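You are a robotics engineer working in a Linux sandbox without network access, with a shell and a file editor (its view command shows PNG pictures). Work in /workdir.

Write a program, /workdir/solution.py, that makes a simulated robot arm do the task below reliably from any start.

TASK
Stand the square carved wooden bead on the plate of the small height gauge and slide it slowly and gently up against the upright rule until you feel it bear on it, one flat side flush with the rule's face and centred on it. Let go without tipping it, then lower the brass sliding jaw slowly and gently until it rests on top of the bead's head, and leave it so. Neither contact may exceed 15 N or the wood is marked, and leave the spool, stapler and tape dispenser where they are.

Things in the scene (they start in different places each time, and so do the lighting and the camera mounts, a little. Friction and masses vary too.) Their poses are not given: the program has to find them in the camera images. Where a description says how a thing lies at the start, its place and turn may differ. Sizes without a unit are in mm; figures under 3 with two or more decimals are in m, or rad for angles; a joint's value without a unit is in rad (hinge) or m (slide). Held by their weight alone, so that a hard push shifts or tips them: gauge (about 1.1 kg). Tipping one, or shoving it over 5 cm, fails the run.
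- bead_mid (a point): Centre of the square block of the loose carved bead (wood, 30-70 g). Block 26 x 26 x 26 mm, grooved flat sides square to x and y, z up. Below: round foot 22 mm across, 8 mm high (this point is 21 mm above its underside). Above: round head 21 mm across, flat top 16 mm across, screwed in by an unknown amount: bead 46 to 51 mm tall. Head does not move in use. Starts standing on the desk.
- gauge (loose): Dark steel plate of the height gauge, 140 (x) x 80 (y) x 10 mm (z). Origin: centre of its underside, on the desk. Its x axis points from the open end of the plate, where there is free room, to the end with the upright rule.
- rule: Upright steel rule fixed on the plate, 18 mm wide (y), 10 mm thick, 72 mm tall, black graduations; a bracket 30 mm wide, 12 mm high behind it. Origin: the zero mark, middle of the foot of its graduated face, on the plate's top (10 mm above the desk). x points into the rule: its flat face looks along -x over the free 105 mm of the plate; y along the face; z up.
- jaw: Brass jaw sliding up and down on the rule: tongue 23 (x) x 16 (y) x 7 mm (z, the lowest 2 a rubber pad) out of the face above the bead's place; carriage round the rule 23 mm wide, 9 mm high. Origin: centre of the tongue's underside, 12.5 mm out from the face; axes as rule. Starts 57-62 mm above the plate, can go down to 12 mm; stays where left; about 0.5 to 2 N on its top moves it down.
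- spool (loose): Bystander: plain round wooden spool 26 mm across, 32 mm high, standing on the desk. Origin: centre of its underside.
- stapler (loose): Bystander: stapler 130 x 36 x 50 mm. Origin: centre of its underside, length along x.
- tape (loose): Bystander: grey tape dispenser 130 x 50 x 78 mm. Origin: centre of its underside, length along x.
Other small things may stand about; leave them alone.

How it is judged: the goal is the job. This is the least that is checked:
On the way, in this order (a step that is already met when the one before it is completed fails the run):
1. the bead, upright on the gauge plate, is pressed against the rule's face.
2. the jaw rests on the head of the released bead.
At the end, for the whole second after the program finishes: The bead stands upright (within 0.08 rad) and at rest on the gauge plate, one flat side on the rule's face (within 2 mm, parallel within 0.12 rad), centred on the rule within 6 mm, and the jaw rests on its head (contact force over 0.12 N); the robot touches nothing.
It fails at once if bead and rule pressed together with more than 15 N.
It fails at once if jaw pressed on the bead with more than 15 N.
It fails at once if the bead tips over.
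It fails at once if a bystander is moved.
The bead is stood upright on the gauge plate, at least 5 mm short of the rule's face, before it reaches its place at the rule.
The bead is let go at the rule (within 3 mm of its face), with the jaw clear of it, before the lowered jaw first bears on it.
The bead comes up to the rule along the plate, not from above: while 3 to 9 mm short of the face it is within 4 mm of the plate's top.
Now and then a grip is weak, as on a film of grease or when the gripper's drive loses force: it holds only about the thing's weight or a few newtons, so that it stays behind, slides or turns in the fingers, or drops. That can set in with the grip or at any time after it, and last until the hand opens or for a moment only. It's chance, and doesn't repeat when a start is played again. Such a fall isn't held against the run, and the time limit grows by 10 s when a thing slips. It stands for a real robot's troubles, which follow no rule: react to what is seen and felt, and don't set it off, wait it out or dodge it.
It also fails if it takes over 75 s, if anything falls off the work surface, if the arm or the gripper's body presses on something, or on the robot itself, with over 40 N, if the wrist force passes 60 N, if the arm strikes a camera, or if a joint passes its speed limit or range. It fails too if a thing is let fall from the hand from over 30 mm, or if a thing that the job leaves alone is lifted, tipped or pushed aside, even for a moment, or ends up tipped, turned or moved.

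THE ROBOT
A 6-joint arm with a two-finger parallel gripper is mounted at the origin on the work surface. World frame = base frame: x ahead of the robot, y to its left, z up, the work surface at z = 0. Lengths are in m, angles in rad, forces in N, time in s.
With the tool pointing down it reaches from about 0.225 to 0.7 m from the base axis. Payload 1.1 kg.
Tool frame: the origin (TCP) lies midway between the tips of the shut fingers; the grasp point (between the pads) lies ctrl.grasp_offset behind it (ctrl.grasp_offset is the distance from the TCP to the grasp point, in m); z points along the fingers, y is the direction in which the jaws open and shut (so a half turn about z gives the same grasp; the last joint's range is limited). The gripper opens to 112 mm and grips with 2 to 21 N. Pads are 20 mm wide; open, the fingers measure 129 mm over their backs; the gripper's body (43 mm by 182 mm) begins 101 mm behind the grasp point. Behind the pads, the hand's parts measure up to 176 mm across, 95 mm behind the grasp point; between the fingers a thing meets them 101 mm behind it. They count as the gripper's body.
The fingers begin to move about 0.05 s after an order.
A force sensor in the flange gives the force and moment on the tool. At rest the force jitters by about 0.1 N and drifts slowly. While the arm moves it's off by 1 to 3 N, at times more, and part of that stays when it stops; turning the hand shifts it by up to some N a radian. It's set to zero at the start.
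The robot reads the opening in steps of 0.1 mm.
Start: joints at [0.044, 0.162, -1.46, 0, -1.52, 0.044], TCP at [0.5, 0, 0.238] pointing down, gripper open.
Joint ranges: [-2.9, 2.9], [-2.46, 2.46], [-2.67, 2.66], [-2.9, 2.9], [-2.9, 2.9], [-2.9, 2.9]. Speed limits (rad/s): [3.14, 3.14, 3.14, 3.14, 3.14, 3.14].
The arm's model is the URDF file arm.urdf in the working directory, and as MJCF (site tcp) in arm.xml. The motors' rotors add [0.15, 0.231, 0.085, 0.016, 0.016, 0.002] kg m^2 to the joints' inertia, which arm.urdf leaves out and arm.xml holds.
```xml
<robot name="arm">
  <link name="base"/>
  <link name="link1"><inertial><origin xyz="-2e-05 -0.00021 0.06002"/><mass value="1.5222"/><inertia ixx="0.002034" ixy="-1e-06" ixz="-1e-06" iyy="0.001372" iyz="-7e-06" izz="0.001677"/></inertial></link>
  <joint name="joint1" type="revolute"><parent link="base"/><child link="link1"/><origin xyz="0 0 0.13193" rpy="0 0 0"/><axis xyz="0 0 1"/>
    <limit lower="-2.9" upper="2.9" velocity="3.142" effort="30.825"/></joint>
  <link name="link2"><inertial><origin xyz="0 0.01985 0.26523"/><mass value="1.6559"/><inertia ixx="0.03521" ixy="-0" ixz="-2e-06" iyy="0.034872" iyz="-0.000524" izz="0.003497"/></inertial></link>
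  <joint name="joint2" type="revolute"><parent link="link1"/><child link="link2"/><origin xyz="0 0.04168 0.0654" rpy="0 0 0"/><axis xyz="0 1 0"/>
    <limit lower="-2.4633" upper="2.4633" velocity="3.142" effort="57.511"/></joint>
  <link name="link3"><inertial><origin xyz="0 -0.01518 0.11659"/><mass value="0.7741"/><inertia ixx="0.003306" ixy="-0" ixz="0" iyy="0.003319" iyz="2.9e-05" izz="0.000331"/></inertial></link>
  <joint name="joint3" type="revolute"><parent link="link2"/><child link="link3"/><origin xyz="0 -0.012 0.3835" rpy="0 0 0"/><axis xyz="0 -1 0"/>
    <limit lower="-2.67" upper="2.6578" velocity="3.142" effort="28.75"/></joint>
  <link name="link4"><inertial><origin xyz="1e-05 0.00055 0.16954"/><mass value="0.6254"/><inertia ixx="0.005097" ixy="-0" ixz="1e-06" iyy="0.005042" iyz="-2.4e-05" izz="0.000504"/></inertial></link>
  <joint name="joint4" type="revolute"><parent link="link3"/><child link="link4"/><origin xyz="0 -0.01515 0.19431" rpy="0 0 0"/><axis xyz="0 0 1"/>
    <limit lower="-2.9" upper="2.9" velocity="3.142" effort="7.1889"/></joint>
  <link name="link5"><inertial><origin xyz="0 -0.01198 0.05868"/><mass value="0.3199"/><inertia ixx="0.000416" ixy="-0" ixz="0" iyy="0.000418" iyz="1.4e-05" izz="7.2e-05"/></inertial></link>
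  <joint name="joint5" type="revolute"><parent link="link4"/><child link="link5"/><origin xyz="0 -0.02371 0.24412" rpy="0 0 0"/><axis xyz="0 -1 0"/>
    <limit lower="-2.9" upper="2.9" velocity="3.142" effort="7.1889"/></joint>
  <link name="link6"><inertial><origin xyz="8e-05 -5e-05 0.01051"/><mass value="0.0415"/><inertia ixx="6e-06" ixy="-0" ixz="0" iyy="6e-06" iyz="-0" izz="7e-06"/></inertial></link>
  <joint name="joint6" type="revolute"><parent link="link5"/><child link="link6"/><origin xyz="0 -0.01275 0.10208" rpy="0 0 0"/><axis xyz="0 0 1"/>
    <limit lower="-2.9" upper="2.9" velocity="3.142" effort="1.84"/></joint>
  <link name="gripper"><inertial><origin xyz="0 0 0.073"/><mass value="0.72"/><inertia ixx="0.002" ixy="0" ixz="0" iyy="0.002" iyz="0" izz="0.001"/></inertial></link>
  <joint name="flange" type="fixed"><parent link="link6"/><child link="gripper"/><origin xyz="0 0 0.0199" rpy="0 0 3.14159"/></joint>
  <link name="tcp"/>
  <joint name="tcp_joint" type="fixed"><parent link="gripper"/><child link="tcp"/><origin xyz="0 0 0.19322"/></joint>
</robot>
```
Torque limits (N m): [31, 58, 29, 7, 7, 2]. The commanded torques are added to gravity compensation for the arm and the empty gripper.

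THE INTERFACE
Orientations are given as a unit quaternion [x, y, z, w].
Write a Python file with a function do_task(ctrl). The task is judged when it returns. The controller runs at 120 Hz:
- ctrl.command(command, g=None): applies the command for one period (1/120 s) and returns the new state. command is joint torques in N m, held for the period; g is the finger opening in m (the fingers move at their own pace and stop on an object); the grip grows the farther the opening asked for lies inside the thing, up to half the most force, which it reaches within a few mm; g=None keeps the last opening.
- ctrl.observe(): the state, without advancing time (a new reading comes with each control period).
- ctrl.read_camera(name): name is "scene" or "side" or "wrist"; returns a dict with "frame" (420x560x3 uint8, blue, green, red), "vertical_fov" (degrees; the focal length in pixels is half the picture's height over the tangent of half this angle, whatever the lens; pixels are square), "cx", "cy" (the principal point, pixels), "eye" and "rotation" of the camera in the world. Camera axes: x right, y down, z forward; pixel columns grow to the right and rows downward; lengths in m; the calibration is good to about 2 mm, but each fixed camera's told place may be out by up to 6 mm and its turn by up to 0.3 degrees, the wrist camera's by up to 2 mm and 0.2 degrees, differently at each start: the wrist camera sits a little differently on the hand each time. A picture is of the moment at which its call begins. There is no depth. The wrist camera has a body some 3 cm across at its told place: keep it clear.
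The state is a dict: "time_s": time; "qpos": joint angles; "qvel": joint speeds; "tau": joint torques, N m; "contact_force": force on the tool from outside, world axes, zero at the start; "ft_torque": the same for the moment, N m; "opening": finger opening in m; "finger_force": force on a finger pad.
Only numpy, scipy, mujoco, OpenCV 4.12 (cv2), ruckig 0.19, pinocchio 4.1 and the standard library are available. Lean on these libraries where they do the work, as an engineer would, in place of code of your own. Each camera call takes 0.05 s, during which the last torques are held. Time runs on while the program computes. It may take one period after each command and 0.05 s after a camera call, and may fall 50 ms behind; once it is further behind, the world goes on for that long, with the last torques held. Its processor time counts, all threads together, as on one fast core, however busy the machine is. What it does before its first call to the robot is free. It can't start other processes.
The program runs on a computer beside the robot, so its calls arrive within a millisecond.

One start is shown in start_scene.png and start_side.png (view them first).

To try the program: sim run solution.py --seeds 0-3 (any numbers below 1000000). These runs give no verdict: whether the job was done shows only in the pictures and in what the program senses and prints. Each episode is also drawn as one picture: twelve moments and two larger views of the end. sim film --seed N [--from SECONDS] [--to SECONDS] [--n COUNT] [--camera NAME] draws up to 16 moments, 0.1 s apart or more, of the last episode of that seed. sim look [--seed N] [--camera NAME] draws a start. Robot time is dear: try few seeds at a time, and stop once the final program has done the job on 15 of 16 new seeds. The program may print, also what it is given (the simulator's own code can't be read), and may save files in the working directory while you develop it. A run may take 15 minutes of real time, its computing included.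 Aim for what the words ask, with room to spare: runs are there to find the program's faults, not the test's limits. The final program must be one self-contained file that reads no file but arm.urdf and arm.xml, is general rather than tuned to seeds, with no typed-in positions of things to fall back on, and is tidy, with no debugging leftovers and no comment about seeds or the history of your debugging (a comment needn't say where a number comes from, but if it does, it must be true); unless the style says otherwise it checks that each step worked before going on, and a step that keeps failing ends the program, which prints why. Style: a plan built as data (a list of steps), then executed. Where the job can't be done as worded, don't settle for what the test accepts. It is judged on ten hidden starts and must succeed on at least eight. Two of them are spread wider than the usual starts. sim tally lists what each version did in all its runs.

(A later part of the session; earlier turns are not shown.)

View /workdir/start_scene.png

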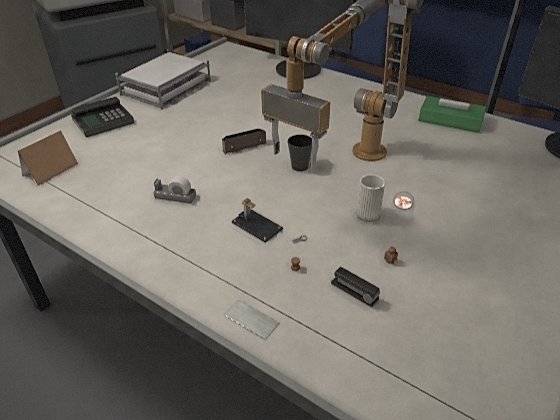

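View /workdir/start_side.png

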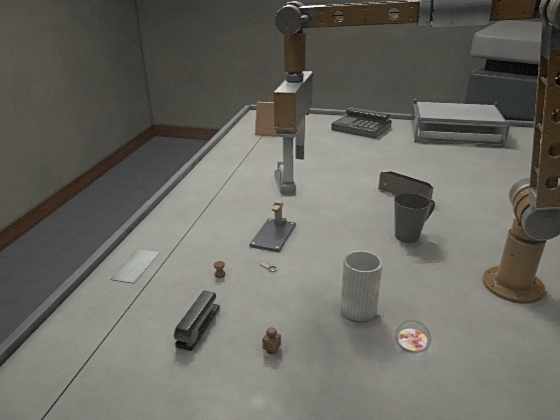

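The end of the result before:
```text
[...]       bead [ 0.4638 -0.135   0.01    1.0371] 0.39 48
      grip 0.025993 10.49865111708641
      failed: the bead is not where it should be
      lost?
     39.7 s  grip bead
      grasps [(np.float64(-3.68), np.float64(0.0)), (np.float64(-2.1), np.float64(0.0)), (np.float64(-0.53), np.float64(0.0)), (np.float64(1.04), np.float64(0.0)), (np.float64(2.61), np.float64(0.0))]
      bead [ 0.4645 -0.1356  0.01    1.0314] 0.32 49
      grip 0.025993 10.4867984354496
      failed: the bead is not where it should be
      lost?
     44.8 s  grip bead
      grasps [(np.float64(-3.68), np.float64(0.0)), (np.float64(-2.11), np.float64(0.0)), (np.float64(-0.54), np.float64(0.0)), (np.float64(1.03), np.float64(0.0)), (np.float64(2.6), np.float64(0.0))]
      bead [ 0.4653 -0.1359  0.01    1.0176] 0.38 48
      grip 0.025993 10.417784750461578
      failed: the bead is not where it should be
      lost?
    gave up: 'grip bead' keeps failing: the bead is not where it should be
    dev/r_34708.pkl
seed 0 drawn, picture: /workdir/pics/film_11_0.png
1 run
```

```bash
cd /workdir; cat > dev/show.py <<'E'
exec(open('/workdir/dev/dev.py').read())
import pickle,sys
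np.set_printoptions(precision=2,suppress=True,linewidth=170)
S,L,O,G=pickle.load(open(sys.argv[1],'rb'))
if len(sys.argv)>2:
    k=(L[:,0]>float(sys.argv[2]))&(L[:,0]<float(sys.argv[3]))
    for l in L[k][::int(sys.argv[4])]: print(round(l[0],2),to_local(G,l[1:4])*1e3,to_local(G,l[5:8])*1e3,l[9:12]@yaw_matrix(G[3]),l[12:]*[1e3,1])
else:
    T=[]
    for n,k,s,p in S[6:]:
        v=View(k,hand_parts(p,s['opening']));f=cv2.convertScaleAbs(k['frame'],alpha=1.6)
        if not T: T.append(cv2.resize(f[:,70:490],(480,480)));continue
        f=cv2.resize(f,None,fx=3,fy=3,interpolation=cv2.INTER_CUBIC)
        c,_=cv2.findContours(cv2.resize(v.hidden,None,fx=3,fy=3),cv2.RETR_LIST,1);cv2.drawContours(f,c,-1,(255,0,0),1)
        for pl,m in v.blobs('wood',.03,(1e-4,1)):
            for q in v.outline(m): cv2.circle(f,(int(q[0]*3+1.5),int(q[1]*3+1.5)),1,(0,255,0),-1)
        f=f[510:990,660:1140].copy();cv2.putText(f,'%.1f'%s['time_s'],(5,20),0,.7,(0,255,255),2);T.append(f)
    T=T[:16]
    while len(T)%4:T.append(T[0]*0)
    cv2.imwrite('/workdir/pics/m.png',np.vstack([np.hstack(T[i:i+4]) for i in range(0,len(T),4)]))
E
python dev/show.py dev/r_34708.pkl;python dev/show.py dev/r_34708.pkl 26.2 33 8
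```

View /workdir/pics/m.png

```text
26.21 [-13.77  -0.99  22.27] [-14.66  -0.99  22.32] [ 5.35 -4.6  -1.96] [25.99 10.5 ]
26.28 [-9.37 -0.78 22.41] [-11.23  -0.99  22.41] [ 4.85 -5.22 -1.34] [25.99 10.5 ]
26.34 [-7.42 -1.53 22.47] [-9.02 -0.99 22.47] [ 5.3  -4.26 -1.35] [25.99 10.5 ]
26.41 [-7.36 -1.95 22.4 ] [-8.02 -0.99 22.49] [ 5.19 -4.59 -1.28] [25.99 10.5 ]
26.48 [-7.62 -1.19 22.44] [-7.82 -0.99 22.5 ] [ 5.47 -4.48 -1.03] [25.99 10.5 ]
26.54 [-7.85 -0.59 22.42] [-7.82 -0.99 22.5 ] [ 4.77 -4.72 -1.08] [25.99 10.5 ]
26.61 [-7.94 -0.32 22.42] [-7.82 -0.99 22.5 ] [ 5.31 -4.57 -1.04] [25.99 10.5 ]
26.68 [-7.94 -0.34 22.41] [-7.82 -0.99 22.5 ] [ 5.26 -4.76 -1.28] [25.99 10.5 ]
26.74 [-7.91 -0.39 22.42] [-7.82 -0.99 22.5 ] [ 5.35 -4.83 -1.26] [25.99 10.5 ]
26.81 [-7.92 -0.37 22.46] [-7.82 -0.99 22.42] [ 5.55 -4.64 -1.24] [25.99 10.5 ]
26.88 [-7.93 -0.4  22.42] [-7.82 -0.99 22.07] [ 5.43 -4.66 -1.11] [25.99 10.5 ]
26.94 [-7.85 -0.56 22.2 ] [-7.82 -0.99 21.67] [ 5.04 -4.95 -1.1 ] [25.99 10.5 ]
27.01 [-7.75 -0.81 21.54] [-7.82 -0.99 21.27] [ 5.34 -4.49 -0.87] [25.99 10.5 ]
27.08 [-7.7  -0.95 21.  ] [-7.82 -0.99 20.87] [ 4.83 -4.32 -1.19] [25.99 10.5 ]
27.14 [-7.75 -0.96 20.67] [-7.82 -0.99 20.47] [ 5.06 -4.23 -1.26] [25.99 10.5 ]
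27.21 [-7.78 -0.86 20.22] [-7.82 -0.99 20.07] [ 4.98 -4.81 -1.  ] [25.99 10.5 ]
27.28 [-7.72 -0.89 19.74] [-7.82 -0.99 19.67] [ 4.58 -4.13 -1.2 ] [25.99 10.5 ]
27.34 [-7.74 -0.86 19.66] [-7.82 -0.99 19.27] [ 4.47 -4.24  0.13] [25.99 10.5 ]
27.41 [-7.75 -0.84 19.68] [-7.82 -0.99 18.87] [ 4.78 -4.26  1.12] [25.99 10.5 ]
27.48 [-7.73 -0.85 19.68] [-7.77 -0.99 18.86] [ 4.5  -4.53  0.86] [25.99 10.5 ]
27.54 [-7.78 -0.87 19.63] [-7.51 -0.99 18.95] [ 4.47 -4.1   1.24] [25.99 10.5 ]
27.61 [-7.73 -0.87 19.44] [-7.02 -0.99 19.07] [ 4.54 -4.43  1.41] [25.99 10.5 ]
27.68 [-7.74 -0.88 19.39] [-6.31 -0.99 19.2 ] [ 4.54 -4.62  0.83] [25.99 10.5 ]
27.74 [-7.67 -0.85 19.4 ] [-5.51 -0.99 19.29] [ 3.98 -4.79  1.  ] [25.99 10.5 ]
27.81 [-6.23 -0.52 19.4 ] [-4.71 -0.99 19.39] [ 4.26 -4.68  1.46] [25.99 10.5 ]
27.88 [-4.77 -0.22 19.4 ] [-3.91 -0.99 19.5 ] [ 4.67 -4.95  1.01] [25.99 10.5 ]
27.94 [-3.95 -0.11 19.42] [-3.11 -0.99 19.59] [ 4.78 -4.89  0.56] [25.99 10.5 ]
28.01 [-2.95 -0.31 19.41] [-2.31 -0.99 19.65] [ 4.46 -4.75  0.35] [25.99 10.5 ]
28.08 [-1.89 -0.61 19.39] [-1.51 -0.99 19.71] [ 4.32 -4.52  0.83] [25.99 10.5 ]
28.14 [-0.94 -0.83 19.39] [-0.71 -0.99 19.75] [ 3.79 -4.62 -0.31] [25.99 10.5 ]
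28.21 [-0.11 -0.87 19.39] [ 0.09 -0.99 19.76] [ 3.97 -5.02 -0.39] [25.99 10.5 ]
28.28 [ 0.72 -0.89 19.4 ] [ 0.89 -0.99 19.74] [ 4.7  -4.97 -0.39] [25.99 10.5 ]
28.34 [ 1.58 -0.99 19.38] [ 1.69 -0.99 19.72] [ 4.09 -4.68 -0.12] [25.99 10.5 ]
28.41 [ 2.47 -0.98 19.39] [ 2.49 -0.99 19.73] [ 4.57 -4.28 -0.23] [25.99 10.5 ]
28.48 [ 3.29 -1.04 19.39] [ 3.29 -0.99 19.72] [ 4.86 -4.35 -0.71] [25.99 10.5 ]
28.54 [ 4.08 -1.1  19.38] [ 4.09 -0.99 19.67] [ 4.62 -3.98 -0.85] [25.99 10.5 ]
28.61 [ 4.88 -1.08 19.42] [ 4.89 -0.99 19.62] [ 4.33 -4.23 -1.07] [25.99 10.5 ]
28.68 [ 5.71 -1.16 19.39] [ 5.69 -0.99 19.56] [ 4.03 -4.19 -0.45] [25.99 10.5 ]
28.74 [ 6.52 -1.16 19.41] [ 6.49 -0.99 19.53] [ 4.06 -4.91 -0.54] [25.99 10.5 ]
28.81 [ 7.31 -1.25 19.41] [ 7.29 -0.99 19.49] [ 3.98 -4.74 -0.57] [25.99 10.5 ]
28.88 [ 8.14 -1.26 19.38] [ 8.09 -0.99 19.45] [ 4.63 -5.21 -0.74] [25.99 10.5 ]
28.94 [ 8.92 -1.27 19.43] [ 8.89 -0.99 19.41] [ 4.09 -4.48 -0.04] [25.99 10.5 ]
29.01 [ 9.73 -1.32 19.43] [ 9.69 -0.99 19.4 ] [ 4.17 -4.4  -0.09] [25.99 10.5 ]
29.08 [10.52 -1.39 19.41] [10.49 -0.99 19.4 ] [ 4.41 -4.07 -0.57] [25.99 10.5 ]
29.14 [11.35 -1.39 19.43] [11.29 -0.99 19.38] [ 4.72 -3.88 -0.32] [25.99 10.5 ]
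29.21 [12.1  -1.32 19.4 ] [12.09 -0.99 19.37] [ 4.97 -4.38 -0.53] [25.99 10.5 ]
29.28 [12.82 -1.15 19.41] [12.89 -0.99 19.34] [ 4.56 -4.45 -0.53] [25.99 10.5 ]
29.34 [13.6  -1.1  19.41] [13.69 -0.99 19.32] [ 4.17 -4.69 -0.02] [25.99 10.5 ]
29.41 [14.42 -1.15 19.39] [14.48 -0.99 19.32] [ 4.87 -4.49 -0.05] [25.99 10.5 ]
29.48 [15.08 -1.14 19.41] [15.1  -0.99 19.32] [ 4.21 -4.3  -0.6 ] [25.99 10.5 ]
29.54 [15.42 -1.04 19.4 ] [15.49 -0.99 19.31] [ 4.19 -5.07 -0.31] [25.99 10.5 ]
29.61 [15.52 -1.04 19.38] [15.76 -0.99 19.3 ] [ 4.03 -4.9  -0.45] [25.99 10.5 ]
29.68 [15.77 -0.95 19.37] [16.03 -0.99 19.29] [ 4.33 -4.81 -0.18] [25.99 10.5 ]
29.74 [16.09 -0.89 19.38] [16.29 -0.99 19.28] [ 3.68 -4.45 -0.04] [25.99 10.5 ]
29.81 [16.41 -0.89 19.4 ] [16.56 -0.99 19.3 ] [ 3.64 -4.95  0.05] [25.99 10.5 ]
29.88 [16.73 -0.93 19.4 ] [16.83 -0.99 19.31] [ 3.7  -4.96 -0.08] [25.99 10.5 ]
29.94 [16.96 -0.94 19.41] [17.09 -0.99 19.32] [ 3.83 -4.82 -0.16] [25.99 10.5 ]
30.01 [17.29 -1.02 19.36] [17.36 -0.99 19.33] [ 3.91 -4.68  0.03] [25.99 10.5 ]
30.08 [17.55 -0.97 19.4 ] [17.63 -0.99 19.35] [ 4.12 -4.4   0.14] [25.99 10.5 ]
30.14 [17.84 -1.   19.4 ] [17.89 -0.99 19.37] [ 4.08 -4.63  0.43] [25.99 10.5 ]
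30.21 [18.14 -1.01 19.44] [18.16 -0.99 19.41] [ 4.34 -4.56 -0.03] [25.99 10.5 ]
30.28 [18.36 -1.09 19.4 ] [18.43 -0.99 19.43] [ 4.   -4.46  0.23] [25.99 10.5 ]
30.34 [18.67 -1.08 19.37] [18.69 -0.99 19.45] [ 3.98 -4.32 -0.15] [25.99 10.5 ]
30.41 [18.92 -1.09 19.38] [18.96 -0.99 19.45] [ 3.93 -4.26 -0.05] [25.99 10.5 ]
30.48 [19.15 -1.07 19.42] [19.23 -0.99 19.45] [ 4.12 -4.34 -0.3 ] [25.99 10.5 ]
30.54 [19.54 -1.09 19.42] [19.49 -0.99 19.46] [ 4.23 -4.2  -0.02] [25.99 10.5 ]
30.61 [19.82 -1.09 19.4 ] [19.76 -0.99 19.47] [ 4.27 -4.14 -0.12] [25.99 10.5 ]
30.68 [20.06 -1.09 19.42] [20.03 -0.99 19.47] [ 4.32 -4.45 -0.02] [25.99 10.5 ]
30.74 [20.37 -1.09 19.4 ] [20.29 -0.99 19.48] [ 4.08 -4.97  0.07] [25.99 10.5 ]
30.81 [20.6  -1.11 19.4 ] [20.56 -0.99 19.49] [ 4.31 -4.68  0.16] [25.99 10.5 ]
30.88 [20.92 -1.1  19.41] [20.83 -0.99 19.51] [ 4.4  -4.43 -0.04] [25.99 10.5 ]
30.94 [21.18 -1.13 19.39] [21.09 -0.99 19.53] [ 4.86 -4.61  0.14] [25.99 10.5 ]
31.01 [21.32 -1.14 19.39] [21.36 -0.99 19.54] [ 4.05 -4.46 -0.33] [25.99 10.5 ]
31.08 [21.3  -1.08 19.44] [21.63 -0.99 19.54] [ 3.92 -4.63 -0.18] [25.99 10.5 ]
31.14 [21.33 -1.12 19.41] [21.89 -0.99 19.53] [ 3.15 -4.6  -0.22] [25.99 10.5 ]
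31.21 [21.35 -1.09 19.41] [22.16 -0.99 19.52] [ 2.87 -4.71 -0.39] [25.99 10.5 ]
31.28 [21.54 -1.11 19.41] [22.43 -0.99 19.5 ] [ 2.27 -4.62 -0.65] [25.99 10.5 ]
31.34 [22.   -1.08 19.44] [22.69 -0.99 19.48] [ 2.88 -4.85 -0.1 ] [25.99 10.5 ]
31.41 [22.47 -1.13 19.38] [22.96 -0.99 19.47] [ 2.53 -4.95  0.02] [25.99 10.5 ]
31.48 [22.81 -1.09 19.41] [23.23 -0.99 19.46] [ 2.57 -4.97 -0.26] [25.99 10.5 ]
31.54 [23.16 -1.09 19.39] [23.49 -0.99 19.46] [ 2.57 -5.1   0.04] [25.99 10.5 ]
31.61 [23.47 -1.1  19.4 ] [23.76 -0.99 19.46] [ 2.57 -5.18 -0.21] [25.99 10.5 ]
31.68 [23.78 -1.09 19.4 ] [24.03 -0.99 19.45] [ 2.64 -5.05 -0.34] [25.99 10.5 ]
31.74 [24.1  -1.09 19.41] [24.29 -0.99 19.44] [ 2.51 -5.24 -0.07] [25.99 10.5 ]
31.81 [24.37 -1.12 19.36] [24.56 -0.99 19.44] [ 2.59 -5.18  0.15] [25.99 10.5 ]
31.88 [24.66 -1.1  19.39] [24.83 -0.99 19.44] [ 2.57 -4.96 -0.18] [25.99 10.5 ]
31.94 [24.95 -1.13 19.35] [25.09 -0.99 19.42] [ 2.53 -4.86 -0.42] [25.99 10.5 ]
32.01 [25.24 -1.11 19.37] [25.36 -0.99 19.41] [ 2.51 -5.15 -0.29] [25.99 10.5 ]
32.08 [25.51 -1.11 19.37] [25.63 -0.99 19.41] [ 2.36 -4.88 -0.13] [25.99 10.5 ]
32.14 [25.75 -1.11 19.35] [25.83 -0.99 19.4 ] [ 2.92 -4.96 -0.01] [25.99 10.5 ]
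32.21 [25.71 -1.09 19.36] [25.83 -0.99 19.4 ] [ 2.91 -4.8  -0.04] [25.99 10.5 ]
32.28 [25.73 -1.11 19.37] [25.83 -0.99 19.4 ] [ 3.   -5.   -0.37] [25.99 10.5 ]
32.34 [25.73 -1.09 19.37] [25.83 -0.99 19.4 ] [ 2.92 -4.81 -0.24] [25.99 10.5 ]
32.41 [25.75 -1.1  19.38] [25.83 -0.99 19.41] [ 2.74 -5.1  -0.01] [25.99 10.5 ]
32.48 [25.73 -1.1  19.39] [25.83 -0.99 19.5 ] [ 2.9  -4.84 -0.23] [25.99 10.5 ]
32.54 [25.73 -1.07 19.38] [25.73 -1.1  19.38] [ 3.72 -4.69 -0.49] [25.99 10.5 ]
32.61 [25.9  -1.08 19.4 ] [25.73 -1.1  19.38] [ 5.1  -4.37 -0.08] [26.27  0.  ]
32.67 [26.38 -0.93 19.37] [25.73 -1.1  19.38] [ 4.94 -4.36 -0.11] [27.1  0. ]
32.74 [26.8  -0.85 19.39] [25.73 -1.1  19.38] [ 4.14 -4.65  0.18] [28.08  0.  ]
32.81 [27.08 -0.79 19.39] [25.73 -1.1  19.38] [ 4.68 -4.81  0.16] [28.77  0.  ]
32.88 [27.27 -0.77 19.39] [25.73 -1.1  19.38] [ 4.94 -4.88 -0.03] [28.91  0.  ]
32.94 [26.92 -0.83 19.41] [25.73 -1.1  19.38] [ 5.15 -5.08 -0.18] [29.05  0.  ]
```

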